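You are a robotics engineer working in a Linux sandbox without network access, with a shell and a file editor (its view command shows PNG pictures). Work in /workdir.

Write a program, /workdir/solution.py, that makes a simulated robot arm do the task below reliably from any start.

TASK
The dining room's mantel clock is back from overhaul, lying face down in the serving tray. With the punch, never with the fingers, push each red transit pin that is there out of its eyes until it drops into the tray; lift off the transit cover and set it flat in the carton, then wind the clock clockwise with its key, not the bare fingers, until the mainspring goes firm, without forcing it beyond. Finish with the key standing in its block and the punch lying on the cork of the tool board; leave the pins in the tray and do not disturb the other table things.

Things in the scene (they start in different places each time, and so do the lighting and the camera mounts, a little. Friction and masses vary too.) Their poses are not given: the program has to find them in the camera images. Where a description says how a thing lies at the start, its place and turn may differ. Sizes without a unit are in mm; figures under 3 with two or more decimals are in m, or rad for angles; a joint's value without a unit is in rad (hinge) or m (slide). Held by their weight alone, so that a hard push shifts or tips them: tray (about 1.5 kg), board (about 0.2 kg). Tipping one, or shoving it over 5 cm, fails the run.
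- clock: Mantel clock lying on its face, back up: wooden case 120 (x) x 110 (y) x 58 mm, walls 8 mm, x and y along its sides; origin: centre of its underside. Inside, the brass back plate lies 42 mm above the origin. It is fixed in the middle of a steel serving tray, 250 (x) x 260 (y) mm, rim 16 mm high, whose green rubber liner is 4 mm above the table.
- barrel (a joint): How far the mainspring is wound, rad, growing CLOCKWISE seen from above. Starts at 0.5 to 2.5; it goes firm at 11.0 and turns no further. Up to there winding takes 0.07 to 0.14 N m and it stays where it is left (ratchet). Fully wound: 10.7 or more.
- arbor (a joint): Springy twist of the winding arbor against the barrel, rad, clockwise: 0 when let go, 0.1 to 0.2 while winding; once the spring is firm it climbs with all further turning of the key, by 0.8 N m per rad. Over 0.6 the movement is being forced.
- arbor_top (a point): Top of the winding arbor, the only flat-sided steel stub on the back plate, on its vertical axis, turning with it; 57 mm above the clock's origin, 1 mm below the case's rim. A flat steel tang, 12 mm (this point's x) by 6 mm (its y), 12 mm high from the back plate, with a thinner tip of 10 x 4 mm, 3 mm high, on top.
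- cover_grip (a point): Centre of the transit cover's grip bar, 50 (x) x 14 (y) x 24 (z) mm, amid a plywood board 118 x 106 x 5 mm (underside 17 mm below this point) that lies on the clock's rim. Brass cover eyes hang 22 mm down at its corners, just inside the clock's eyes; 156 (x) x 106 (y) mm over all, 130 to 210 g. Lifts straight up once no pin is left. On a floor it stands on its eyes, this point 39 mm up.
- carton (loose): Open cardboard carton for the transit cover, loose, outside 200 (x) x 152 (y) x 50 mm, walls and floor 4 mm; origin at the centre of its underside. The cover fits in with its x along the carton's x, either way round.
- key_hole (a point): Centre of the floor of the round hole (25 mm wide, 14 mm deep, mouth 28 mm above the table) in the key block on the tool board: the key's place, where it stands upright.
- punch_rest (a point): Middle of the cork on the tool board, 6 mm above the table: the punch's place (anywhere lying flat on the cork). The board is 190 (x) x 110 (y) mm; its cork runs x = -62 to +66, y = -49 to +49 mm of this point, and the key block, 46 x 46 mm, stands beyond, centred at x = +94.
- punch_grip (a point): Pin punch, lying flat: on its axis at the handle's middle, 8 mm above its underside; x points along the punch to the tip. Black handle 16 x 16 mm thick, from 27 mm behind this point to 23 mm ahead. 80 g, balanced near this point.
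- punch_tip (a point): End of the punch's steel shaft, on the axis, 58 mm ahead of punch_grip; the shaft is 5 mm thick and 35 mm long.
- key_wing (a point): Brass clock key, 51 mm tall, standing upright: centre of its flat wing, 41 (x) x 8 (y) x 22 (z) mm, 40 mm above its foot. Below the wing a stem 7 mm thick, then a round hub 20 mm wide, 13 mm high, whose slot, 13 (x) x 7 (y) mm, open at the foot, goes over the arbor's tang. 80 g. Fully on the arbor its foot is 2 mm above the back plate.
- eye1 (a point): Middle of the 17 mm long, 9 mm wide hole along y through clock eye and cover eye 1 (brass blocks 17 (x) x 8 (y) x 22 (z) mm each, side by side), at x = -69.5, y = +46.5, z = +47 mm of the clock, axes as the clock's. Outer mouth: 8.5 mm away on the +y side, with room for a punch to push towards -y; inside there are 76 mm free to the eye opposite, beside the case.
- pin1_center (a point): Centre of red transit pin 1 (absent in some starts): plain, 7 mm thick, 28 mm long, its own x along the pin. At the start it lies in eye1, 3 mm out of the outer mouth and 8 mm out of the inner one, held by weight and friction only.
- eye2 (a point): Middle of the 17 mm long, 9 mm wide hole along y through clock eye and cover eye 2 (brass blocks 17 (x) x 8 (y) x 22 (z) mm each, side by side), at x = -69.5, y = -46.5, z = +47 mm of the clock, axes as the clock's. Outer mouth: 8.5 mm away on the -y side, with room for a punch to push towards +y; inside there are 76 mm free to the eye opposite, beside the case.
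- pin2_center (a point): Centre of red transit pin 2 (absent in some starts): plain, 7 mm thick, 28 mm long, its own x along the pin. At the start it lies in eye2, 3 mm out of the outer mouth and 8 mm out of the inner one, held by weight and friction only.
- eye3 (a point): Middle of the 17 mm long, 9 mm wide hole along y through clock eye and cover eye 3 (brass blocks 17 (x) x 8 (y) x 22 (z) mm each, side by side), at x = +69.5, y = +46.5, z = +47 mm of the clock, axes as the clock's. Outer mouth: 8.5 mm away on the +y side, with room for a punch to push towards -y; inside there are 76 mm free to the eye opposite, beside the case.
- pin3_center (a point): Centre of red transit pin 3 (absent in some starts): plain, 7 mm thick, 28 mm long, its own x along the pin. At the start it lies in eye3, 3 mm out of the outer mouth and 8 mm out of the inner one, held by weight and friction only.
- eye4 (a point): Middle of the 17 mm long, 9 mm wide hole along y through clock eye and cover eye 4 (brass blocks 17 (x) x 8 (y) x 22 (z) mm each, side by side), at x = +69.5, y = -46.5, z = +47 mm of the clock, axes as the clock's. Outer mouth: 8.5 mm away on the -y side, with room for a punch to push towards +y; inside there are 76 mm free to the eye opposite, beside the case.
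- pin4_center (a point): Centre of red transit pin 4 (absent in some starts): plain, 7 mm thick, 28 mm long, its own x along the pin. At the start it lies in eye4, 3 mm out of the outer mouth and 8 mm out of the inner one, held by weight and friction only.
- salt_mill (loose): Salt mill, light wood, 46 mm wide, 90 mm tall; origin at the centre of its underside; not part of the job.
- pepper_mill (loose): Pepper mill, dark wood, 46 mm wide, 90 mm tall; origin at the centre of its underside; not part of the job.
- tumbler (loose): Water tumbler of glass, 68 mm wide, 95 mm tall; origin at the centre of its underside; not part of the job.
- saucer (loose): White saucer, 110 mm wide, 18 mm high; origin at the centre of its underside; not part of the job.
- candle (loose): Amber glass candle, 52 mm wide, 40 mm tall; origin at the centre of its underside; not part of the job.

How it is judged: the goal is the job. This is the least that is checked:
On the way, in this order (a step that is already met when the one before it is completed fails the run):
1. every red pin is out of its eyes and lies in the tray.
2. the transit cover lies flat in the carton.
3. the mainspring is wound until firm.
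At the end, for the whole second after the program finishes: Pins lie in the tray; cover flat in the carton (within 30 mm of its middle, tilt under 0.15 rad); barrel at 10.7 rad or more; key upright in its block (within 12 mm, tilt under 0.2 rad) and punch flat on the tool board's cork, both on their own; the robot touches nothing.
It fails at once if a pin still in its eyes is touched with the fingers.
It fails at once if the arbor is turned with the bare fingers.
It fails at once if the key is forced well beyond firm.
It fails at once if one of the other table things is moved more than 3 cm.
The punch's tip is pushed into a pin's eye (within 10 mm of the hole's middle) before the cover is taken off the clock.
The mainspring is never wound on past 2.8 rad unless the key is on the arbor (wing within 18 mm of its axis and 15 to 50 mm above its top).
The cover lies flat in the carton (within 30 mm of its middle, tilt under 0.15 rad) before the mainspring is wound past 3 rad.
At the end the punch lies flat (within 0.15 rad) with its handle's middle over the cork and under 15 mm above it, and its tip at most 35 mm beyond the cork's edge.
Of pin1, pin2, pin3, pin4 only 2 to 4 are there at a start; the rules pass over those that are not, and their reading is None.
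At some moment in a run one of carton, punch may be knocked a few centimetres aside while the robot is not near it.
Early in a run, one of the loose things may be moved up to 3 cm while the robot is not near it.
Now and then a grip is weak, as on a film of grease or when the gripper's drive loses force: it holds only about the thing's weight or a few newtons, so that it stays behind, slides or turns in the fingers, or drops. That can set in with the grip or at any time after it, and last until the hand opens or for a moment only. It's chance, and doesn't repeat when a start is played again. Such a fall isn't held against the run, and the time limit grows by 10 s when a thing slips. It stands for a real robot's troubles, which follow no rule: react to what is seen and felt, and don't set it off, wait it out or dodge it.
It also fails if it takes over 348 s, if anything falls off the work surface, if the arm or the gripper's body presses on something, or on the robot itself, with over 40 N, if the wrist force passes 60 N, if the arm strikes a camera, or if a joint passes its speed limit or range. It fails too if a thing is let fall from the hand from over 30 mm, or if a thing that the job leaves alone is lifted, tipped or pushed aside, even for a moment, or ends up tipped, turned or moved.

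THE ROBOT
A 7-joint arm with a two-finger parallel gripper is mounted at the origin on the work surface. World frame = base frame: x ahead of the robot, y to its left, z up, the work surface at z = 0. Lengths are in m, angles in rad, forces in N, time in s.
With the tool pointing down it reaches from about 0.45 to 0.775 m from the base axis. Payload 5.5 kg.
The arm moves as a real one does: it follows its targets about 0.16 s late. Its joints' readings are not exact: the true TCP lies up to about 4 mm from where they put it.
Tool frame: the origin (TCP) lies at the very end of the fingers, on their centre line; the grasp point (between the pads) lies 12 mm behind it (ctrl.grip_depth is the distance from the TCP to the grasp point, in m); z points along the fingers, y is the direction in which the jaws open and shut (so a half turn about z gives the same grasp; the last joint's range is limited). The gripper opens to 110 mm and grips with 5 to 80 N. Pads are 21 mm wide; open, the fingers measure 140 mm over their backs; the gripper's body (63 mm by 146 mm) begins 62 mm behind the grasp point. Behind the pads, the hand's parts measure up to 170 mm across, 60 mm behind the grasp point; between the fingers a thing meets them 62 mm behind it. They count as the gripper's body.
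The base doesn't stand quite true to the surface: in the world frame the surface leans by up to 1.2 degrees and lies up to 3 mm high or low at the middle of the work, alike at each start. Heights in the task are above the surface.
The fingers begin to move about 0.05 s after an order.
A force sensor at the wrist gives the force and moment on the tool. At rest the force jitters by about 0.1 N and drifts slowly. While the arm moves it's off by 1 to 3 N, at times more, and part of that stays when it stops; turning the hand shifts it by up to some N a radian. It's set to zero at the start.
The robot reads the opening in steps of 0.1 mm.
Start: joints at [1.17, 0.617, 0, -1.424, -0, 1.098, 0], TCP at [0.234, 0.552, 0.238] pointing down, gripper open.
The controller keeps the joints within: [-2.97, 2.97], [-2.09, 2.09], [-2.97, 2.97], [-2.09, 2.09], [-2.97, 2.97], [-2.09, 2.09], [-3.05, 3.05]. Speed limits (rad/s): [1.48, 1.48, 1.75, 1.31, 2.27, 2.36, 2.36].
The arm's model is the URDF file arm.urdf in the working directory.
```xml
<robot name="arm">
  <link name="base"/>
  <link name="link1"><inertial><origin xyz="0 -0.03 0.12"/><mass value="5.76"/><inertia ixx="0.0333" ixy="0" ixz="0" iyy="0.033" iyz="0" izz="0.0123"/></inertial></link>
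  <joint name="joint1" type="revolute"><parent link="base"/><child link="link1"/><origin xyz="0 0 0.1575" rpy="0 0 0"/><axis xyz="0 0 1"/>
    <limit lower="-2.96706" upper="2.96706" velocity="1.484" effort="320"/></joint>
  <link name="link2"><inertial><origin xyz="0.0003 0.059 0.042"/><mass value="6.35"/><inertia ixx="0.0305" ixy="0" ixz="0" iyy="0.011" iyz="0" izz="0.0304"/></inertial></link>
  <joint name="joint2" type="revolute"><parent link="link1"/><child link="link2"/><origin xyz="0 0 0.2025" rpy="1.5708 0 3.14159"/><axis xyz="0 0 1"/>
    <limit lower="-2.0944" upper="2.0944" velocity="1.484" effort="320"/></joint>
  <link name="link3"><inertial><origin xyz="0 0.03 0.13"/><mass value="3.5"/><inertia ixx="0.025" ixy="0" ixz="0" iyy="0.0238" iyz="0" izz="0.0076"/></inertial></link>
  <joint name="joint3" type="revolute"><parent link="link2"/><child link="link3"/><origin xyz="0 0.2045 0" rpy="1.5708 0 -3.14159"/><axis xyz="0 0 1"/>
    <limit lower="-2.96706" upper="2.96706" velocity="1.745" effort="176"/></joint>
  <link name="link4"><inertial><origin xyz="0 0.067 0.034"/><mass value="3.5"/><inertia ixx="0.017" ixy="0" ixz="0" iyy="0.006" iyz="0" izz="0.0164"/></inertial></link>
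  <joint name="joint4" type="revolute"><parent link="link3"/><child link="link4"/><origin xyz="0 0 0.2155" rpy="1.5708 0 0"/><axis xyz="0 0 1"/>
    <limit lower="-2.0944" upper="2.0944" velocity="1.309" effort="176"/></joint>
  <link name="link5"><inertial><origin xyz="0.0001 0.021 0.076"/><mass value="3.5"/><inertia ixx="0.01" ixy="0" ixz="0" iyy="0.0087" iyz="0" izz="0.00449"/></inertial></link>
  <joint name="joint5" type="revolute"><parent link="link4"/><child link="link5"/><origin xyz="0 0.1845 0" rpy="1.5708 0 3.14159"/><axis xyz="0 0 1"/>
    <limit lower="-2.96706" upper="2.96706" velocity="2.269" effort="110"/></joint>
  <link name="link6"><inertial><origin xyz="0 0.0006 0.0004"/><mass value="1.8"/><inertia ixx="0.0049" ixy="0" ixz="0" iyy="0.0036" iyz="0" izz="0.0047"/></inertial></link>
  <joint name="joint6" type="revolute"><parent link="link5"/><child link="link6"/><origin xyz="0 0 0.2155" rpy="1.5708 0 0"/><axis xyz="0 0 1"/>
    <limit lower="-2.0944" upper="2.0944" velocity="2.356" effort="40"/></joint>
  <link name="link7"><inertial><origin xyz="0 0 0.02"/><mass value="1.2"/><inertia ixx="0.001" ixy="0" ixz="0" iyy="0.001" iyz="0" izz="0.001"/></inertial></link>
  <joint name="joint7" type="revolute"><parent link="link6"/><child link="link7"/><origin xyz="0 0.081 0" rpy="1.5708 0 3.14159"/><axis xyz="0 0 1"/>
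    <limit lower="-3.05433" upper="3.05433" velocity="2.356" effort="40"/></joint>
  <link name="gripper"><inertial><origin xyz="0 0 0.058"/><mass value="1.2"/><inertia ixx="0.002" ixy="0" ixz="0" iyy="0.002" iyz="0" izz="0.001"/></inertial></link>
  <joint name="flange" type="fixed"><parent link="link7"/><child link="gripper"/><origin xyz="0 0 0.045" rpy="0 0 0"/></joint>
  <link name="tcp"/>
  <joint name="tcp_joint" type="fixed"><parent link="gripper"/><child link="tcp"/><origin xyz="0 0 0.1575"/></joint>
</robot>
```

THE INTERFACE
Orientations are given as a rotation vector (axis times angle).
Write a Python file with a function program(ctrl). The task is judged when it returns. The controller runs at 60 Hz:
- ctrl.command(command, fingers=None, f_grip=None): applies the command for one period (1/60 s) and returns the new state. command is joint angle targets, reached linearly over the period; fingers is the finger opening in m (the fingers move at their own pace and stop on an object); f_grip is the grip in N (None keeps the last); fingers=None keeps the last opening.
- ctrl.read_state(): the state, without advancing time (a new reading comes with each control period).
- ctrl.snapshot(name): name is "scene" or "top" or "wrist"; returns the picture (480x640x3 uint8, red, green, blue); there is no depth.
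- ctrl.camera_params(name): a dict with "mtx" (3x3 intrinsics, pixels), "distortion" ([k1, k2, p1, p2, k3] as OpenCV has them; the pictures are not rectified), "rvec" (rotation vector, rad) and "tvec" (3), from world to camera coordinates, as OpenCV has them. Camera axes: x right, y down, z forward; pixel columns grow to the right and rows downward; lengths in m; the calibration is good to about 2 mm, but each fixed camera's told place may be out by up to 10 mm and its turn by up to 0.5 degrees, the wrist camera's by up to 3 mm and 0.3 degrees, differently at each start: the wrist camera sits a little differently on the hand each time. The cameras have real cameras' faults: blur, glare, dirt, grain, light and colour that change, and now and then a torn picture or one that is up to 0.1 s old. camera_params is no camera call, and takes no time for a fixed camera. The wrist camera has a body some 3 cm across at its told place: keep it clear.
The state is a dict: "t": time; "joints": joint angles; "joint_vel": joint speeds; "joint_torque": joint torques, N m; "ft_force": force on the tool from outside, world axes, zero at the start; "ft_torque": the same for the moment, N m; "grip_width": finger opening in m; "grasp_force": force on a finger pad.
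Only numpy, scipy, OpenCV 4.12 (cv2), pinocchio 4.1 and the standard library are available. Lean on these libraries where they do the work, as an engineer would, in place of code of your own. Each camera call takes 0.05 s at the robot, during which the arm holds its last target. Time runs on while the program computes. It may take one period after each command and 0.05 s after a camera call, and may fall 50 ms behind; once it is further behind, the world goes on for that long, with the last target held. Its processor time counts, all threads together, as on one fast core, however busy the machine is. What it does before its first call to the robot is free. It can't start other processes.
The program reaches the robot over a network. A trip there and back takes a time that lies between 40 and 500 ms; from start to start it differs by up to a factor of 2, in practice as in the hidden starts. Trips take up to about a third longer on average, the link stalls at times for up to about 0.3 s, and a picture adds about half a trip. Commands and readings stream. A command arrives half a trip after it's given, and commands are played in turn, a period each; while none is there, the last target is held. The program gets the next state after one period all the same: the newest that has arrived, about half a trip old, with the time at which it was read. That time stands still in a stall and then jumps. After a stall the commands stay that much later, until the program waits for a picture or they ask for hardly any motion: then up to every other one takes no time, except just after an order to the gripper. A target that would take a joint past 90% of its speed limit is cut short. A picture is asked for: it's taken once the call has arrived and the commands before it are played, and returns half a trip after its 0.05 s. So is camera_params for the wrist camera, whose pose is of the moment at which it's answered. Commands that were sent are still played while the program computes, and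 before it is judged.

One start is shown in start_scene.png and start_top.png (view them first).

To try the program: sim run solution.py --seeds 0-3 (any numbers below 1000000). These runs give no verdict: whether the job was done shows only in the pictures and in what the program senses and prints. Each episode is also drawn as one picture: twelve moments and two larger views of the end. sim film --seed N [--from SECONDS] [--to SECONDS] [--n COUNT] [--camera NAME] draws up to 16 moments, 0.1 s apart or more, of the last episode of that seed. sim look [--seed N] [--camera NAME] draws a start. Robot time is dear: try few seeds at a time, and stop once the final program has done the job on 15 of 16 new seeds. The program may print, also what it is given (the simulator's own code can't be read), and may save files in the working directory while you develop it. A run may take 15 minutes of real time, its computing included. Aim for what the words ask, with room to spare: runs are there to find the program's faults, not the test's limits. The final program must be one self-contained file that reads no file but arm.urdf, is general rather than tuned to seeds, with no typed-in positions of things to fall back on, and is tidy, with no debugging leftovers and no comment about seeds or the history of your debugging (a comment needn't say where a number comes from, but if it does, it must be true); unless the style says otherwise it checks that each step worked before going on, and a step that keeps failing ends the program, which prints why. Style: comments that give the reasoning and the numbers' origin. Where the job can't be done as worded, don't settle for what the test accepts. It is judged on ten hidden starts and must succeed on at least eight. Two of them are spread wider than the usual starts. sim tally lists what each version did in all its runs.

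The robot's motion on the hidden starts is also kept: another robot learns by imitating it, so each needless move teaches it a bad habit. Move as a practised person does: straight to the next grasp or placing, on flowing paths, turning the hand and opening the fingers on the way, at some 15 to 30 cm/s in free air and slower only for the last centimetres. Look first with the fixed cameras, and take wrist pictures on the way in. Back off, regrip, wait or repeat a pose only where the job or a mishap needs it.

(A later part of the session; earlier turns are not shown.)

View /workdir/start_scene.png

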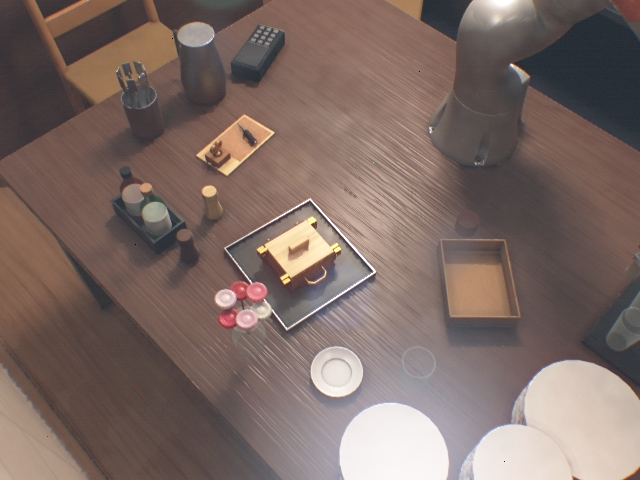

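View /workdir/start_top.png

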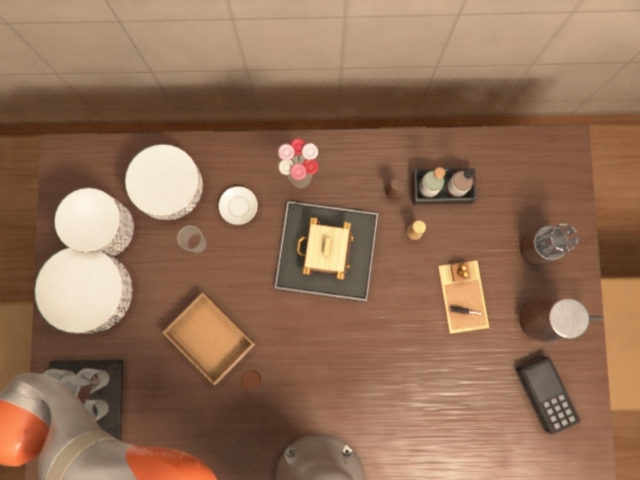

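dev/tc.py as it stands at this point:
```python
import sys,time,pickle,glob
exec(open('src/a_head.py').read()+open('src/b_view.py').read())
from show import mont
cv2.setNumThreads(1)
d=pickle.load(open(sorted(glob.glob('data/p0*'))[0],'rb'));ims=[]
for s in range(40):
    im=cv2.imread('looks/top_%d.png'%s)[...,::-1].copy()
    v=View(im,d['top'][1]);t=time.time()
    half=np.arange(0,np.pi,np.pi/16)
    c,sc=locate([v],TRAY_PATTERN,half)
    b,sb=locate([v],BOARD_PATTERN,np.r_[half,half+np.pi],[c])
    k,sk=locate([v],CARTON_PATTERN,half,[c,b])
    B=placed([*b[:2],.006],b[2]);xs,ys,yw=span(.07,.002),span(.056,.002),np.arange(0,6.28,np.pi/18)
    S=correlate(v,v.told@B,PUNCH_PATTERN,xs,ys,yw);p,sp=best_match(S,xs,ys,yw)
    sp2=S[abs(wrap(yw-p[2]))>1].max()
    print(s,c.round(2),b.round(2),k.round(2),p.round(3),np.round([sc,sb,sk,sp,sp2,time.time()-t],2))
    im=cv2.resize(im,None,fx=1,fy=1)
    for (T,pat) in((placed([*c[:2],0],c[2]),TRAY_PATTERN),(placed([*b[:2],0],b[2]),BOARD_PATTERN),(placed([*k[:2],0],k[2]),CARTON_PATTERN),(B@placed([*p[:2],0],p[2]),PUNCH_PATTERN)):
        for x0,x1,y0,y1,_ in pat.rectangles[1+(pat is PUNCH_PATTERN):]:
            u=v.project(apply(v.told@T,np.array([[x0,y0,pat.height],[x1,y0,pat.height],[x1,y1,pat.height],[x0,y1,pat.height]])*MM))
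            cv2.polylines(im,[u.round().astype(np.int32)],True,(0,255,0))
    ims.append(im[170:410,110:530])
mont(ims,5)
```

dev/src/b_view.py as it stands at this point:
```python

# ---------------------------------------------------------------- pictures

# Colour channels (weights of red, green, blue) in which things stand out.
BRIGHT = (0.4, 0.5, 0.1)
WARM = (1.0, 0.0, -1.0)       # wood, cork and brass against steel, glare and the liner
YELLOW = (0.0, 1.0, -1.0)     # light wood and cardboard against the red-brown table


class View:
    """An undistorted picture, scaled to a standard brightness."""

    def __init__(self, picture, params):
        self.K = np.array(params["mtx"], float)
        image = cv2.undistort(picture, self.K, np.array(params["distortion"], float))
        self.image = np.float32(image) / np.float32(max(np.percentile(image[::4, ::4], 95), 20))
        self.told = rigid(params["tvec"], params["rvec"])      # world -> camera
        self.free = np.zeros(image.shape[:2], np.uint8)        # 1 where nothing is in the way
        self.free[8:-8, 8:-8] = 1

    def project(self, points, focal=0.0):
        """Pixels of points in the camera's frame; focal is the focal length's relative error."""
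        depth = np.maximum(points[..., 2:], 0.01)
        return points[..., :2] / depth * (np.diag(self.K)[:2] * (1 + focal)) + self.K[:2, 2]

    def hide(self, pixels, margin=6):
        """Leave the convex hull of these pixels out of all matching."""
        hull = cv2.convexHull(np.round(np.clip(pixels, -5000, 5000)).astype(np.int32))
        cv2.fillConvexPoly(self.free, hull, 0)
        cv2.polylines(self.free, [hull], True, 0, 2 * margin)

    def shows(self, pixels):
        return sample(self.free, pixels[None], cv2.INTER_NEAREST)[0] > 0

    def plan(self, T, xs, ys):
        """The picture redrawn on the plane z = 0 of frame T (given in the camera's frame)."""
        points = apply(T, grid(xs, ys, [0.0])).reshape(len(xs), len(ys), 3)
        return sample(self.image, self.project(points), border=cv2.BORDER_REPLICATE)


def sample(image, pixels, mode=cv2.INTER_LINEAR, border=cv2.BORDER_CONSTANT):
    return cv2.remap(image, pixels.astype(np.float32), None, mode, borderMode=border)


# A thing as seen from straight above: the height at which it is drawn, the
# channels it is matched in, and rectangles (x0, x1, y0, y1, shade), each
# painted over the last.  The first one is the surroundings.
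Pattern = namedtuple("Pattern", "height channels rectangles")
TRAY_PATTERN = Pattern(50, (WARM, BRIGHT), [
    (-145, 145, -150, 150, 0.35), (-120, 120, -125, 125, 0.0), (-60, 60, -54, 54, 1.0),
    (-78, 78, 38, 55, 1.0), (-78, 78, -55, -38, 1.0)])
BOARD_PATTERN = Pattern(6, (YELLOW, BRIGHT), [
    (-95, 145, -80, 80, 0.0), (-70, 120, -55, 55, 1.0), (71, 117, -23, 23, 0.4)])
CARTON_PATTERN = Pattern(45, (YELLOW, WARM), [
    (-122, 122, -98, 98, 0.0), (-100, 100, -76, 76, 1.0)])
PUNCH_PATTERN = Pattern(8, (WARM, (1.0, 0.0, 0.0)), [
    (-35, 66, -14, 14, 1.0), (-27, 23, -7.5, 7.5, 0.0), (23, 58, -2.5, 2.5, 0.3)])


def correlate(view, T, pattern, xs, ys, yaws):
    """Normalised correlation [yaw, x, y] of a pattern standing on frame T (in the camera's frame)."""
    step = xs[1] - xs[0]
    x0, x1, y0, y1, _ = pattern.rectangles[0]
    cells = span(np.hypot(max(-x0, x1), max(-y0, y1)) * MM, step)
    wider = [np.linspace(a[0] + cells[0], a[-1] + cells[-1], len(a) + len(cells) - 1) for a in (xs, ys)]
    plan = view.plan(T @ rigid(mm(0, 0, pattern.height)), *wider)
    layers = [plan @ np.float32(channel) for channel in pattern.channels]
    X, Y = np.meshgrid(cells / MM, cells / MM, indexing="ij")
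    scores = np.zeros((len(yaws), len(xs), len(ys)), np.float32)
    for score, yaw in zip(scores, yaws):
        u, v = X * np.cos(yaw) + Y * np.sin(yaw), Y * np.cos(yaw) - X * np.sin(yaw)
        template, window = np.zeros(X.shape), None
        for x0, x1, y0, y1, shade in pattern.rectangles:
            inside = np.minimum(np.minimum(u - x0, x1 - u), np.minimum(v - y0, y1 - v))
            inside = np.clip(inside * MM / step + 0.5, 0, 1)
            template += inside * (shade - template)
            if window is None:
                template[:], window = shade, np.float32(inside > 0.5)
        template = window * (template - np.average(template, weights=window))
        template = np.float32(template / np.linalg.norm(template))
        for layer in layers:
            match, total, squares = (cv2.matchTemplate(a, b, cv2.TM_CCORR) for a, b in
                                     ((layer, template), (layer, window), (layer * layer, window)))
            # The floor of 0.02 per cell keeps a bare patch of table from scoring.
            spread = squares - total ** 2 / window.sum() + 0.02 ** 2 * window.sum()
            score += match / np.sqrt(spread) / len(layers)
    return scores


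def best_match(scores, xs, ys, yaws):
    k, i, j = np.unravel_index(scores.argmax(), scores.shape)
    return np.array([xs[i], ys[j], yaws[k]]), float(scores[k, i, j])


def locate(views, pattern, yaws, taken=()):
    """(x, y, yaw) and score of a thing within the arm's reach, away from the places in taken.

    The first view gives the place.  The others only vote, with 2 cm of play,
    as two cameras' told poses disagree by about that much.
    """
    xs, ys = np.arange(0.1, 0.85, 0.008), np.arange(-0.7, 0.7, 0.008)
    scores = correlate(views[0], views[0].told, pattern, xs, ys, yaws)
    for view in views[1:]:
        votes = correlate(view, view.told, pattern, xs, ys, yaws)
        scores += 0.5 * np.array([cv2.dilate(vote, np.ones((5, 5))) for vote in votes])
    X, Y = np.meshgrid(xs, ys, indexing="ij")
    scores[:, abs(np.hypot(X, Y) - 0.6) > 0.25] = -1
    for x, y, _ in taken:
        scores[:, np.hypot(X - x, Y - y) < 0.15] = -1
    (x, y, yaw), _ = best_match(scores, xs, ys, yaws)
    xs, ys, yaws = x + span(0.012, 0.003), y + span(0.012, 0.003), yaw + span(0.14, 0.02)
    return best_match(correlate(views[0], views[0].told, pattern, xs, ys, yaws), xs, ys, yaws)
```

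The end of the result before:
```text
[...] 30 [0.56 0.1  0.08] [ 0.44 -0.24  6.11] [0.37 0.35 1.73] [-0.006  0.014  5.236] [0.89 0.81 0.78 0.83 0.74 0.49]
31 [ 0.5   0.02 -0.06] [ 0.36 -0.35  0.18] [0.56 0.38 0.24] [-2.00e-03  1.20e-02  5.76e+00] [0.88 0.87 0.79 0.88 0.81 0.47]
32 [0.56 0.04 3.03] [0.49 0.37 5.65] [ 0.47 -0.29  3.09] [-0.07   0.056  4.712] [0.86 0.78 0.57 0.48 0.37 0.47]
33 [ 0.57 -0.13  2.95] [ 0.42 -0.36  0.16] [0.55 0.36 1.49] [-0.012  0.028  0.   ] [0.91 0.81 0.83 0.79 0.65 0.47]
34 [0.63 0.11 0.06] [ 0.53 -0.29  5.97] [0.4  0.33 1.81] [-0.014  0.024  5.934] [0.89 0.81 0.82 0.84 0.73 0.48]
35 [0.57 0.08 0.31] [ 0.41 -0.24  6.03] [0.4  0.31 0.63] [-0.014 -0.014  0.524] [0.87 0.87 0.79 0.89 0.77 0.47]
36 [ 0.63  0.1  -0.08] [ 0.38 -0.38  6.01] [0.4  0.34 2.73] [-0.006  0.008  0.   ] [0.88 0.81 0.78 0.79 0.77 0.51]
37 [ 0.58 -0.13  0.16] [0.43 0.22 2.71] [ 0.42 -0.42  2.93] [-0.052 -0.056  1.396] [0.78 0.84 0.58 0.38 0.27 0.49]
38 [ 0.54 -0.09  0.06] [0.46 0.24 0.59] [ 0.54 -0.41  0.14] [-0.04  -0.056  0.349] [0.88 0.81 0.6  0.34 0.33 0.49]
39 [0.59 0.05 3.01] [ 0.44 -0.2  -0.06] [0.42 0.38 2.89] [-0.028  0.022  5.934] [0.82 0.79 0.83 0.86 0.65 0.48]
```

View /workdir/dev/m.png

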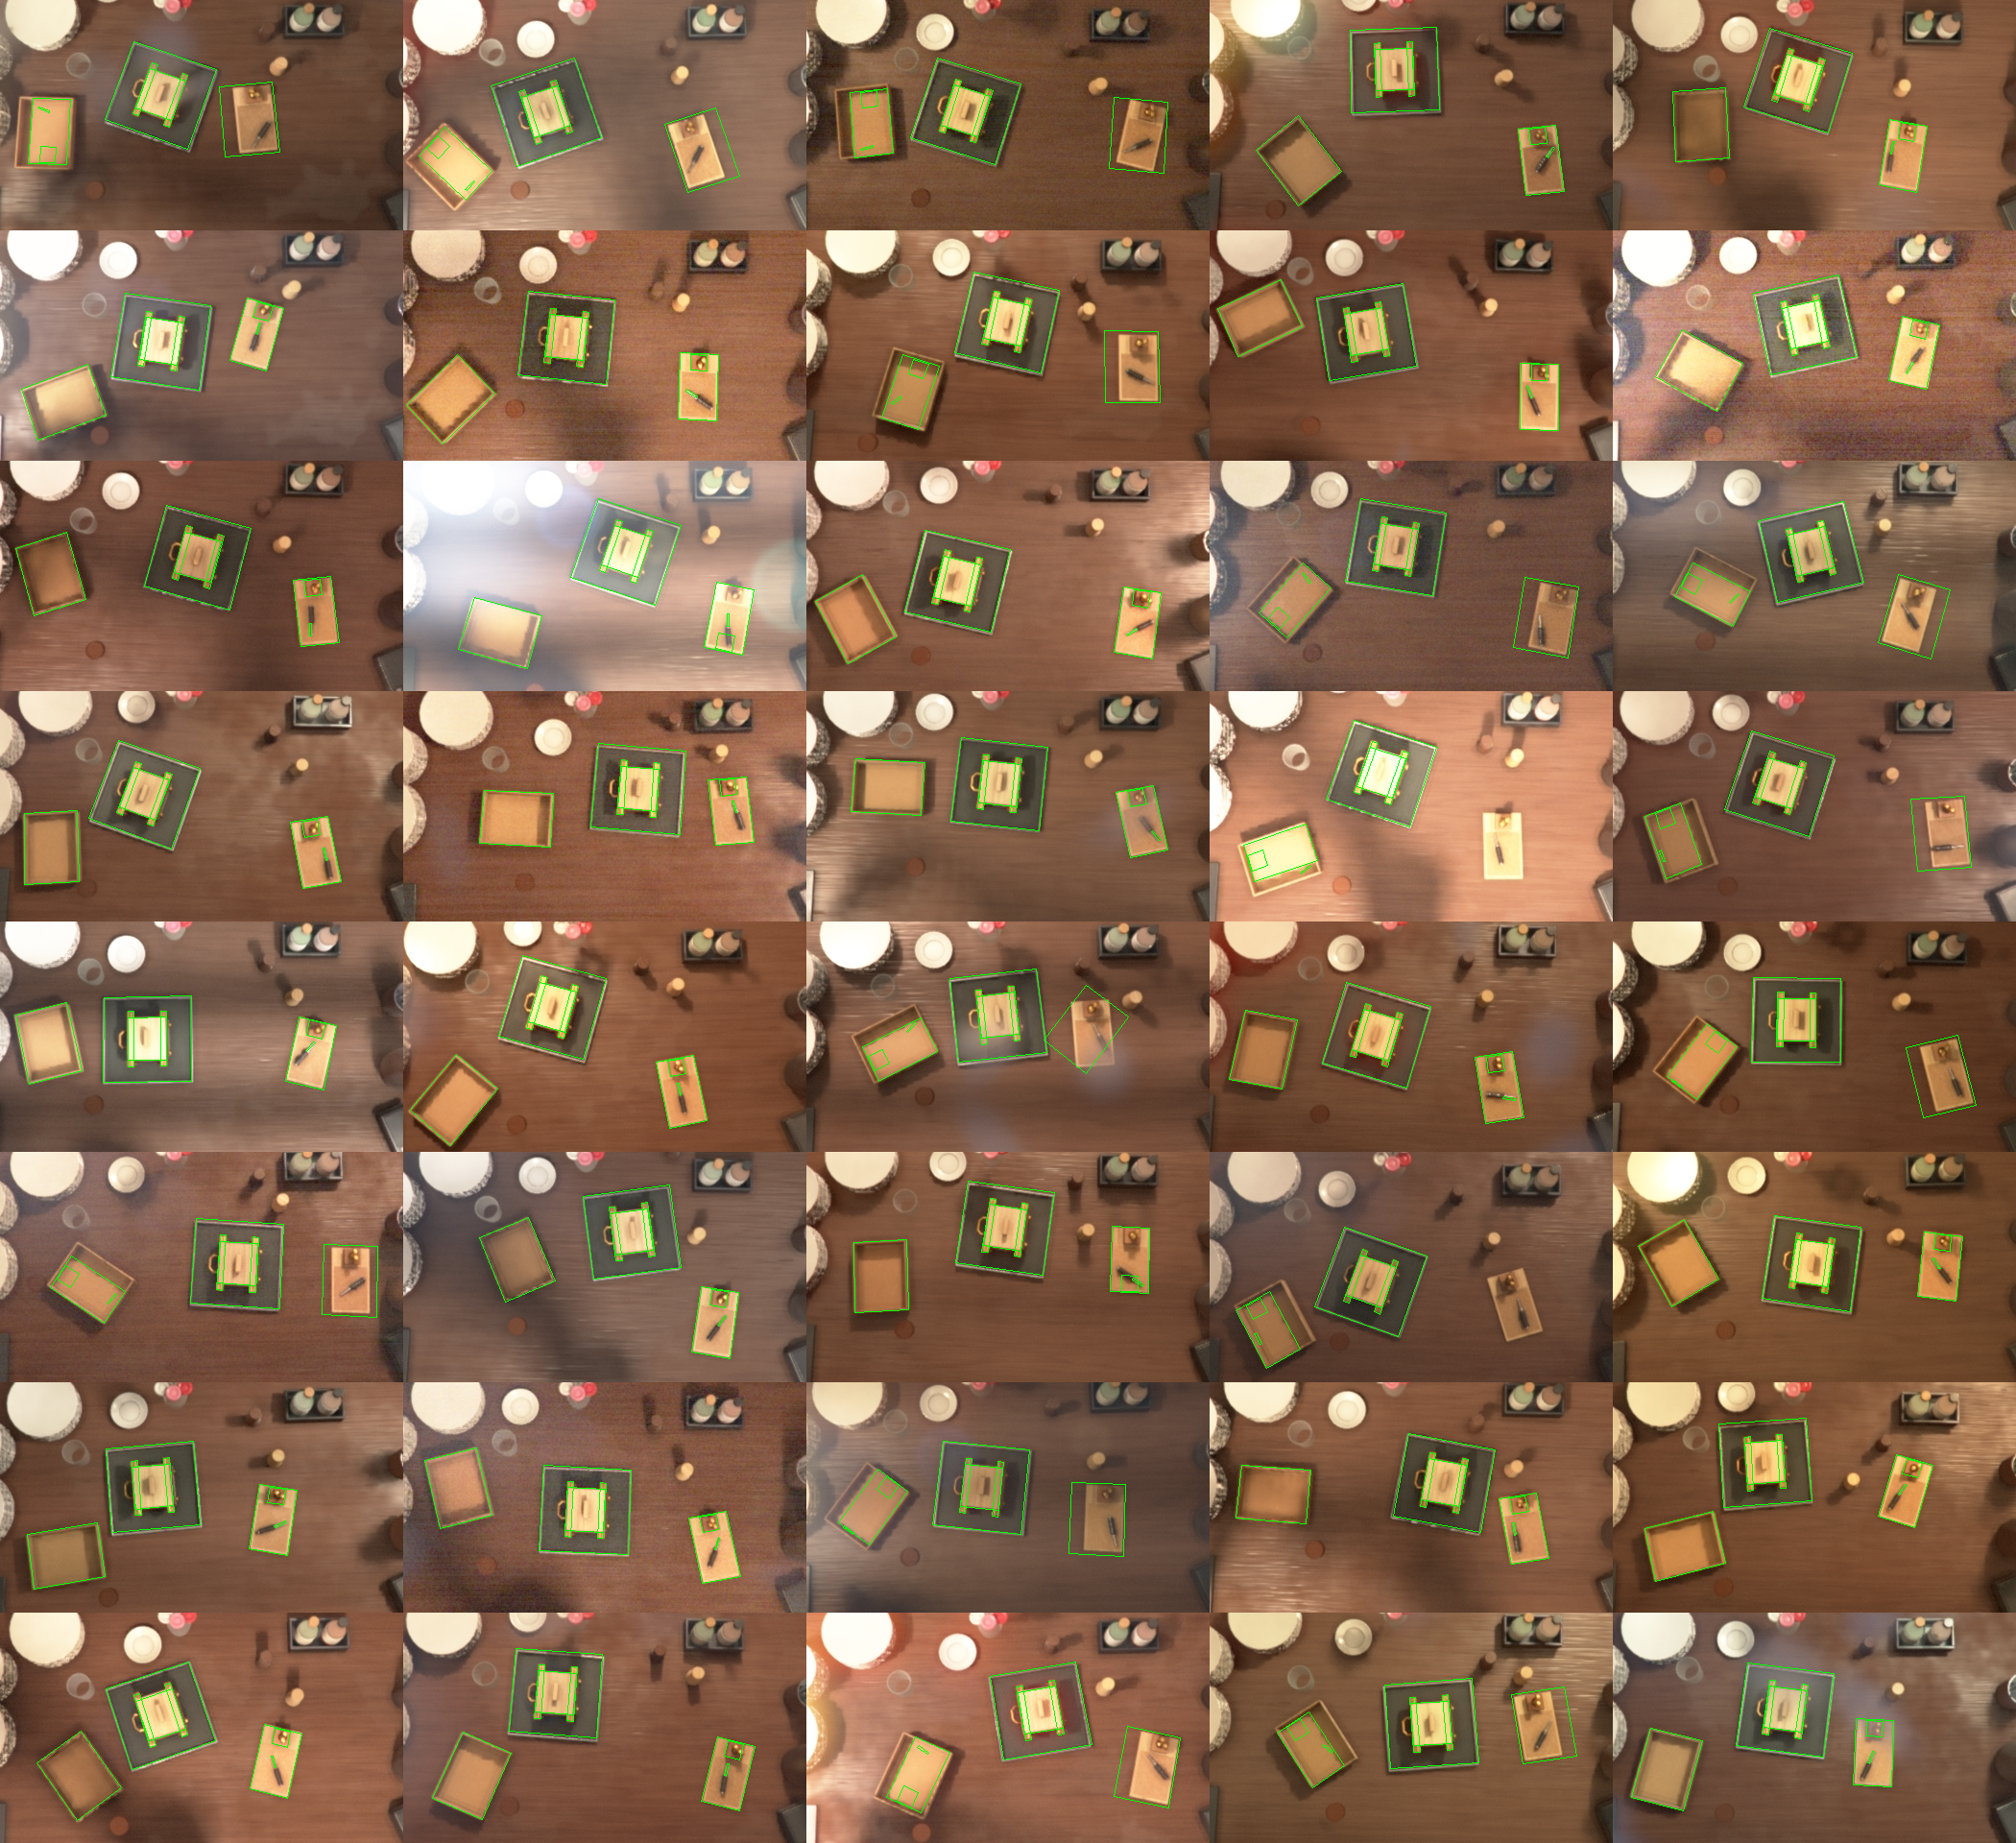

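```bash
cd /workdir/dev; python3 - <<'E'
s=open('src/b_view.py').read()
s=s.replace("""BOARD_PATTERN = Pattern(6, (YELLOW, BRIGHT), [
    (-95, 145, -80, 80, 0.0), (-70, 120, -55, 55, 1.0), (71, 117, -23, 23, 0.4)])
CARTON_PATTERN = Pattern(45, (YELLOW, WARM), [""","""BOARD_PATTERN = Pattern(6, (YELLOW, BRIGHT), [
    (-120, 120, -80, 80, 0.0), (-95, 95, -55, 55, 1.0), (-75, 75, -20, 20, 0.7)])
BLOCK_PATTERN = Pattern(15, (BRIGHT,), [(-20, 20, -50, 50, 1.0), (-23, 23, -23, 23, 0.0)])
CARTON_PATTERN = Pattern(45, (YELLOW, WARM, BRIGHT), [""")
s=s.replace("""(WARM, (1.0, 0.0, 0.0)), [
    (-35, 66, -14, 14, 1.0)""","""(WARM, (1.0, 0.0, -0.5)), [
    (-45, 62, -12, 12, 1.0)""")
open('src/b_view.py','w').write(s)
s=open('tc.py').read()
s=s.replace("""    b,sb=locate([v],BOARD_PATTERN,np.r_[half,half+np.pi],[c])
    k,sk=locate([v],CARTON_PATTERN,half,[c,b])
    B=placed([*b[:2],.006],b[2])""","""    k,sk=locate([v],CARTON_PATTERN,half,[c])
    b,sb=locate([v],BOARD_PATTERN,half,[c,k])
    e=[correlate(v,v.told@placed([*b[:2],0],b[2]+a),BLOCK_PATTERN,.069+span(.006,.002),span(.006,.002),[0]).max() for a in(0,np.pi)]
    b[2]=wrap(b[2]+np.pi*np.argmax(e));print(np.round(sorted(e),2),end=' ')
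    B=placed([*b[:2],.006],b[2])@rigid(mm(-25,0,0))""").replace("span(.07,.002)","span(.06,.002)")
open('tc.py','w').write(s)
E
python3 tc.py
```

View /workdir/dev/m.png

```text
[0.47 0.59] 0 [0.59 0.08 2.79] [ 0.52 -0.19 -3.05] [ 0.49  0.41 -0.06] [0.06  0.022 5.585] [0.84 0.81 0.78 0.83 0.67 0.45]
[0.02 0.8 ] 1 [0.54 0.13 0.31] [ 0.43 -0.3   0.29] [0.39 0.4  0.81] [1.400e-02 2.000e-03 2.269e+00] [0.88 0.87 0.77 0.85 0.76 0.45]
[0.28 0.56] 2 [0.55 0.08 2.83] [ 0.47 -0.42 -0.26] [0.52 0.38 0.1 ] [-2.000e-03 -4.000e-03  2.269e+00] [0.88 0.84 0.7  0.82 0.71 0.45]
[0.31 0.75] 3 [0.66 0.01 0.02] [ 0.4  -0.4   0.08] [0.4  0.25 2.24] [ 1.200e-02 -4.000e-03  5.585e+00] [0.84 0.79 0.67 0.78 0.68 0.44]
[0.11 0.79] 4 [0.63 0.01 2.83] [ 0.42 -0.29 -0.2 ] [0.51 0.29 0.06] [-0.002  0.036  0.   ] [0.88 0.81 0.76 0.87 0.79 0.44]
[0.4  0.69] 5 [0.55 0.08 2.99] [ 0.57 -0.2  -0.3 ] [0.38 0.35 1.92] [0.002 0.    0.   ] [0.81 0.88 0.7  0.85 0.76 0.44]
[0.17 0.77] 6 [0.56 0.07 3.03] [ 0.41 -0.3  -0.06] [0.39 0.4  2.36] [-0.016 -0.014  1.047] [0.89 0.82 0.74 0.81 0.72 0.44]
[0.26 0.77] 7 [ 0.6  -0.03  2.91] [ 0.47 -0.41 -0.04] [0.41 0.25 2.85] [4.000e-03 6.000e-03 4.189e+00] [0.85 0.8  0.72 0.8  0.68 0.45]
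[0.37 0.81] 8 [0.57 0.09 0.16] [ 0.38 -0.4  -0.06] [0.62 0.4  2.  ] [0.002 0.016 0.349] [0.89 0.83 0.76 0.82 0.73 0.45]
[0.35 0.69] 9 [ 0.59 -0.01  0.2 ] [ 0.51 -0.32 -0.24] [0.46 0.29 1.08] [ 0.016 -0.008  2.618] [0.7  0.87 0.78 0.84 0.8  0.45]
[0.34 0.56] 10 [ 0.59 -0.02  2.87] [ 0.43 -0.36  0.06] [0.54 0.4  0.3 ] [0.016 0.016 3.142] [0.9  0.88 0.71 0.84 0.8  0.45]
[0.66 0.8 ] 11 [ 0.6  -0.1   2.81] [ 0.41 -0.39 -0.22] [0.38 0.26 1.29] [-0.024 -0.002  0.175] [0.76 0.73 0.72 0.84 0.72 0.44]
[-0.1   0.72] 12 [0.52 0.11 2.91] [ 0.4  -0.41 -0.18] [0.42 0.4  0.51] [ 0.018 -0.012  2.269] [0.88 0.78 0.76 0.82 0.65 0.45]
[0.4  0.61] 13 [0.62 0.01 2.97] [ 0.41 -0.44 -0.24] [0.47 0.31 2.42] [-0.028  0.026  0.349] [0.89 0.81 0.65 0.75 0.66 0.45]
[0.08 0.81] 14 [ 0.6  -0.02  0.22] [ 0.42 -0.3  -0.31] [0.5  0.25 1.08] [ 0.012 -0.012  0.873] [0.84 0.84 0.72 0.82 0.68 0.45]
[0.36 0.73] 15 [0.57 0.13 2.79] [ 0.4  -0.36  0.16] [0.42 0.39 0.04] [-0.024 -0.022  0.   ] [0.86 0.83 0.79 0.83 0.72 0.45]
[0.23 0.64] 16 [ 0.58 -0.13 -0.1 ] [ 0.52 -0.4   0.08] [0.5  0.22 1.51] [-0.002 -0.016  0.175] [0.86 0.8  0.84 0.82 0.73 0.44]
[-0.07  0.51] 17 [ 0.6  -0.01  3.03] [ 0.49 -0.42  0.2 ] [0.59 0.31 1.51] [ 0.01  -0.01   3.491] [0.89 0.78 0.72 0.75 0.72 0.44]
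[-0.11 -0.04] 18 [0.63 0.05 2.81] [0.4  0.35 1.88] [ 0.11 -0.48  1.59] [-0.038  0.028  4.363] [0.5  0.72 0.5  0.48 0.43 0.44]
[0.12 0.68] 19 [0.6  0.06 2.83] [ 0.45 -0.41  0.08] [0.44 0.35 0.35] [-0.014  0.018  4.712] [0.89 0.81 0.78 0.74 0.73 0.44]
[-0.08  0.76] 20 [0.53 0.12 0.  ] [ 0.48 -0.35 -0.26] [0.52 0.4  0.24] [0.008 0.026 5.76 ] [0.79 0.81 0.82 0.84 0.72 0.45]
[0.56 0.68] 21 [0.62 0.11 2.87] [ 0.38 -0.25  0.18] [0.36 0.39 2.46] [-0.01   0.006  0.   ] [0.79 0.9  0.74 0.86 0.77 0.52]
[0.13 0.72] 22 [ 0.59 -0.01  0.1 ] [ 0.54 -0.28  0.04] [0.52 0.29 2.02] [-0.01  -0.028  0.349] [0.83 0.73 0.7  0.69 0.68 0.49]
[0.28 0.67] 23 [0.54 0.06 2.85] [ 0.39 -0.28  0.14] [0.5  0.39 2.95] [0.    0.012 4.538] [0.87 0.86 0.8  0.77 0.65 0.45]
[0.28 0.66] 24 [ 0.58  0.02 -0.02] [ 0.42 -0.41  0.22] [0.47 0.3  2.49] [-0.014 -0.02   0.175] [0.88 0.86 0.77 0.83 0.71 0.45]
[0.24 0.81] 25 [ 0.54 -0.14 -0.08] [ 0.49 -0.46 -0.04] [0.49 0.28 0.98] [ 0.012 -0.014  2.269] [0.86 0.83 0.8  0.81 0.66 0.45]
[0.38 0.76] 26 [ 0.63 -0.11  0.12] [ 0.37 -0.35 -0.18] [0.56 0.22 0.39] [-2.00e-03  4.00e-03  5.76e+00] [0.9  0.88 0.81 0.88 0.78 0.44]
[0.54 0.78] 27 [ 0.64 -0.03  2.99] [ 0.55 -0.39 -0.08] [0.51 0.33 0.04] [-0.022  0.014  4.189] [0.88 0.83 0.74 0.81 0.69 0.44]
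[0.65 0.75] 28 [0.49 0.08 2.79] [ 0.42 -0.33  0.28] [0.38 0.35 0.49] [-0.02  -0.008  0.   ] [0.9  0.8  0.75 0.81 0.7  0.44]
[-0.03  0.62] 29 [ 0.54 -0.03  2.99] [ 0.54 -0.4  -0.12] [0.55 0.35 0.53] [-0.002 -0.012  0.698] [0.88 0.86 0.74 0.86 0.73 0.45]
[0.08 0.66] 30 [0.56 0.1  0.08] [ 0.47 -0.24 -0.18] [0.37 0.35 1.73] [-0.006  0.016  5.236] [0.89 0.81 0.76 0.84 0.77 0.46]
[0.18 0.83] 31 [ 0.5   0.02 -0.06] [ 0.39 -0.35  0.18] [0.56 0.38 0.26] [-2.00e-03  1.40e-02  5.76e+00] [0.88 0.85 0.78 0.87 0.81 0.45]
[-0.15  0.58] 32 [0.56 0.04 3.03] [ 0.47 -0.31 -0.06] [0.51 0.36 2.49] [ 2.000e-03 -2.400e-02  3.316e+00] [0.86 0.76 0.65 0.79 0.73 0.47]
[0.18 0.55] 33 [ 0.57 -0.13  2.95] [ 0.44 -0.36  0.14] [0.55 0.36 1.49] [-0.012  0.026  0.   ] [0.91 0.8  0.81 0.81 0.69 0.45]
[0.07 0.81] 34 [0.63 0.11 0.06] [ 0.55 -0.3  -0.31] [0.4  0.33 1.81] [-0.014  0.024  5.934] [0.89 0.84 0.8  0.85 0.77 0.45]
[0.35 0.61] 35 [0.57 0.08 0.31] [ 0.44 -0.25 -0.24] [0.4  0.31 0.63] [-0.016 -0.012  0.524] [0.87 0.88 0.77 0.89 0.81 0.45]
[0.55 0.72] 36 [ 0.63  0.1  -0.08] [ 0.4  -0.39 -0.28] [0.4  0.34 2.73] [-0.006  0.008  0.   ] [0.88 0.85 0.78 0.8  0.77 0.45]
[0.18 0.6 ] 37 [ 0.58 -0.13  0.16] [ 0.42 -0.45 -0.22] [0.4  0.23 2.73] [ 0.02  -0.018  0.873] [0.78 0.83 0.7  0.84 0.73 0.45]
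[0.58 0.75] 38 [ 0.54 -0.09  0.06] [ 0.54 -0.4   0.14] [0.49 0.24 0.57] [-0.016  0.     5.585] [0.88 0.81 0.75 0.84 0.78 0.45]
[0.2  0.69] 39 [0.59 0.05 3.01] [ 0.46 -0.21 -0.08] [0.42 0.38 2.89] [-0.026  0.022  5.934] [0.82 0.75 0.82 0.86 0.71 0.45]
```

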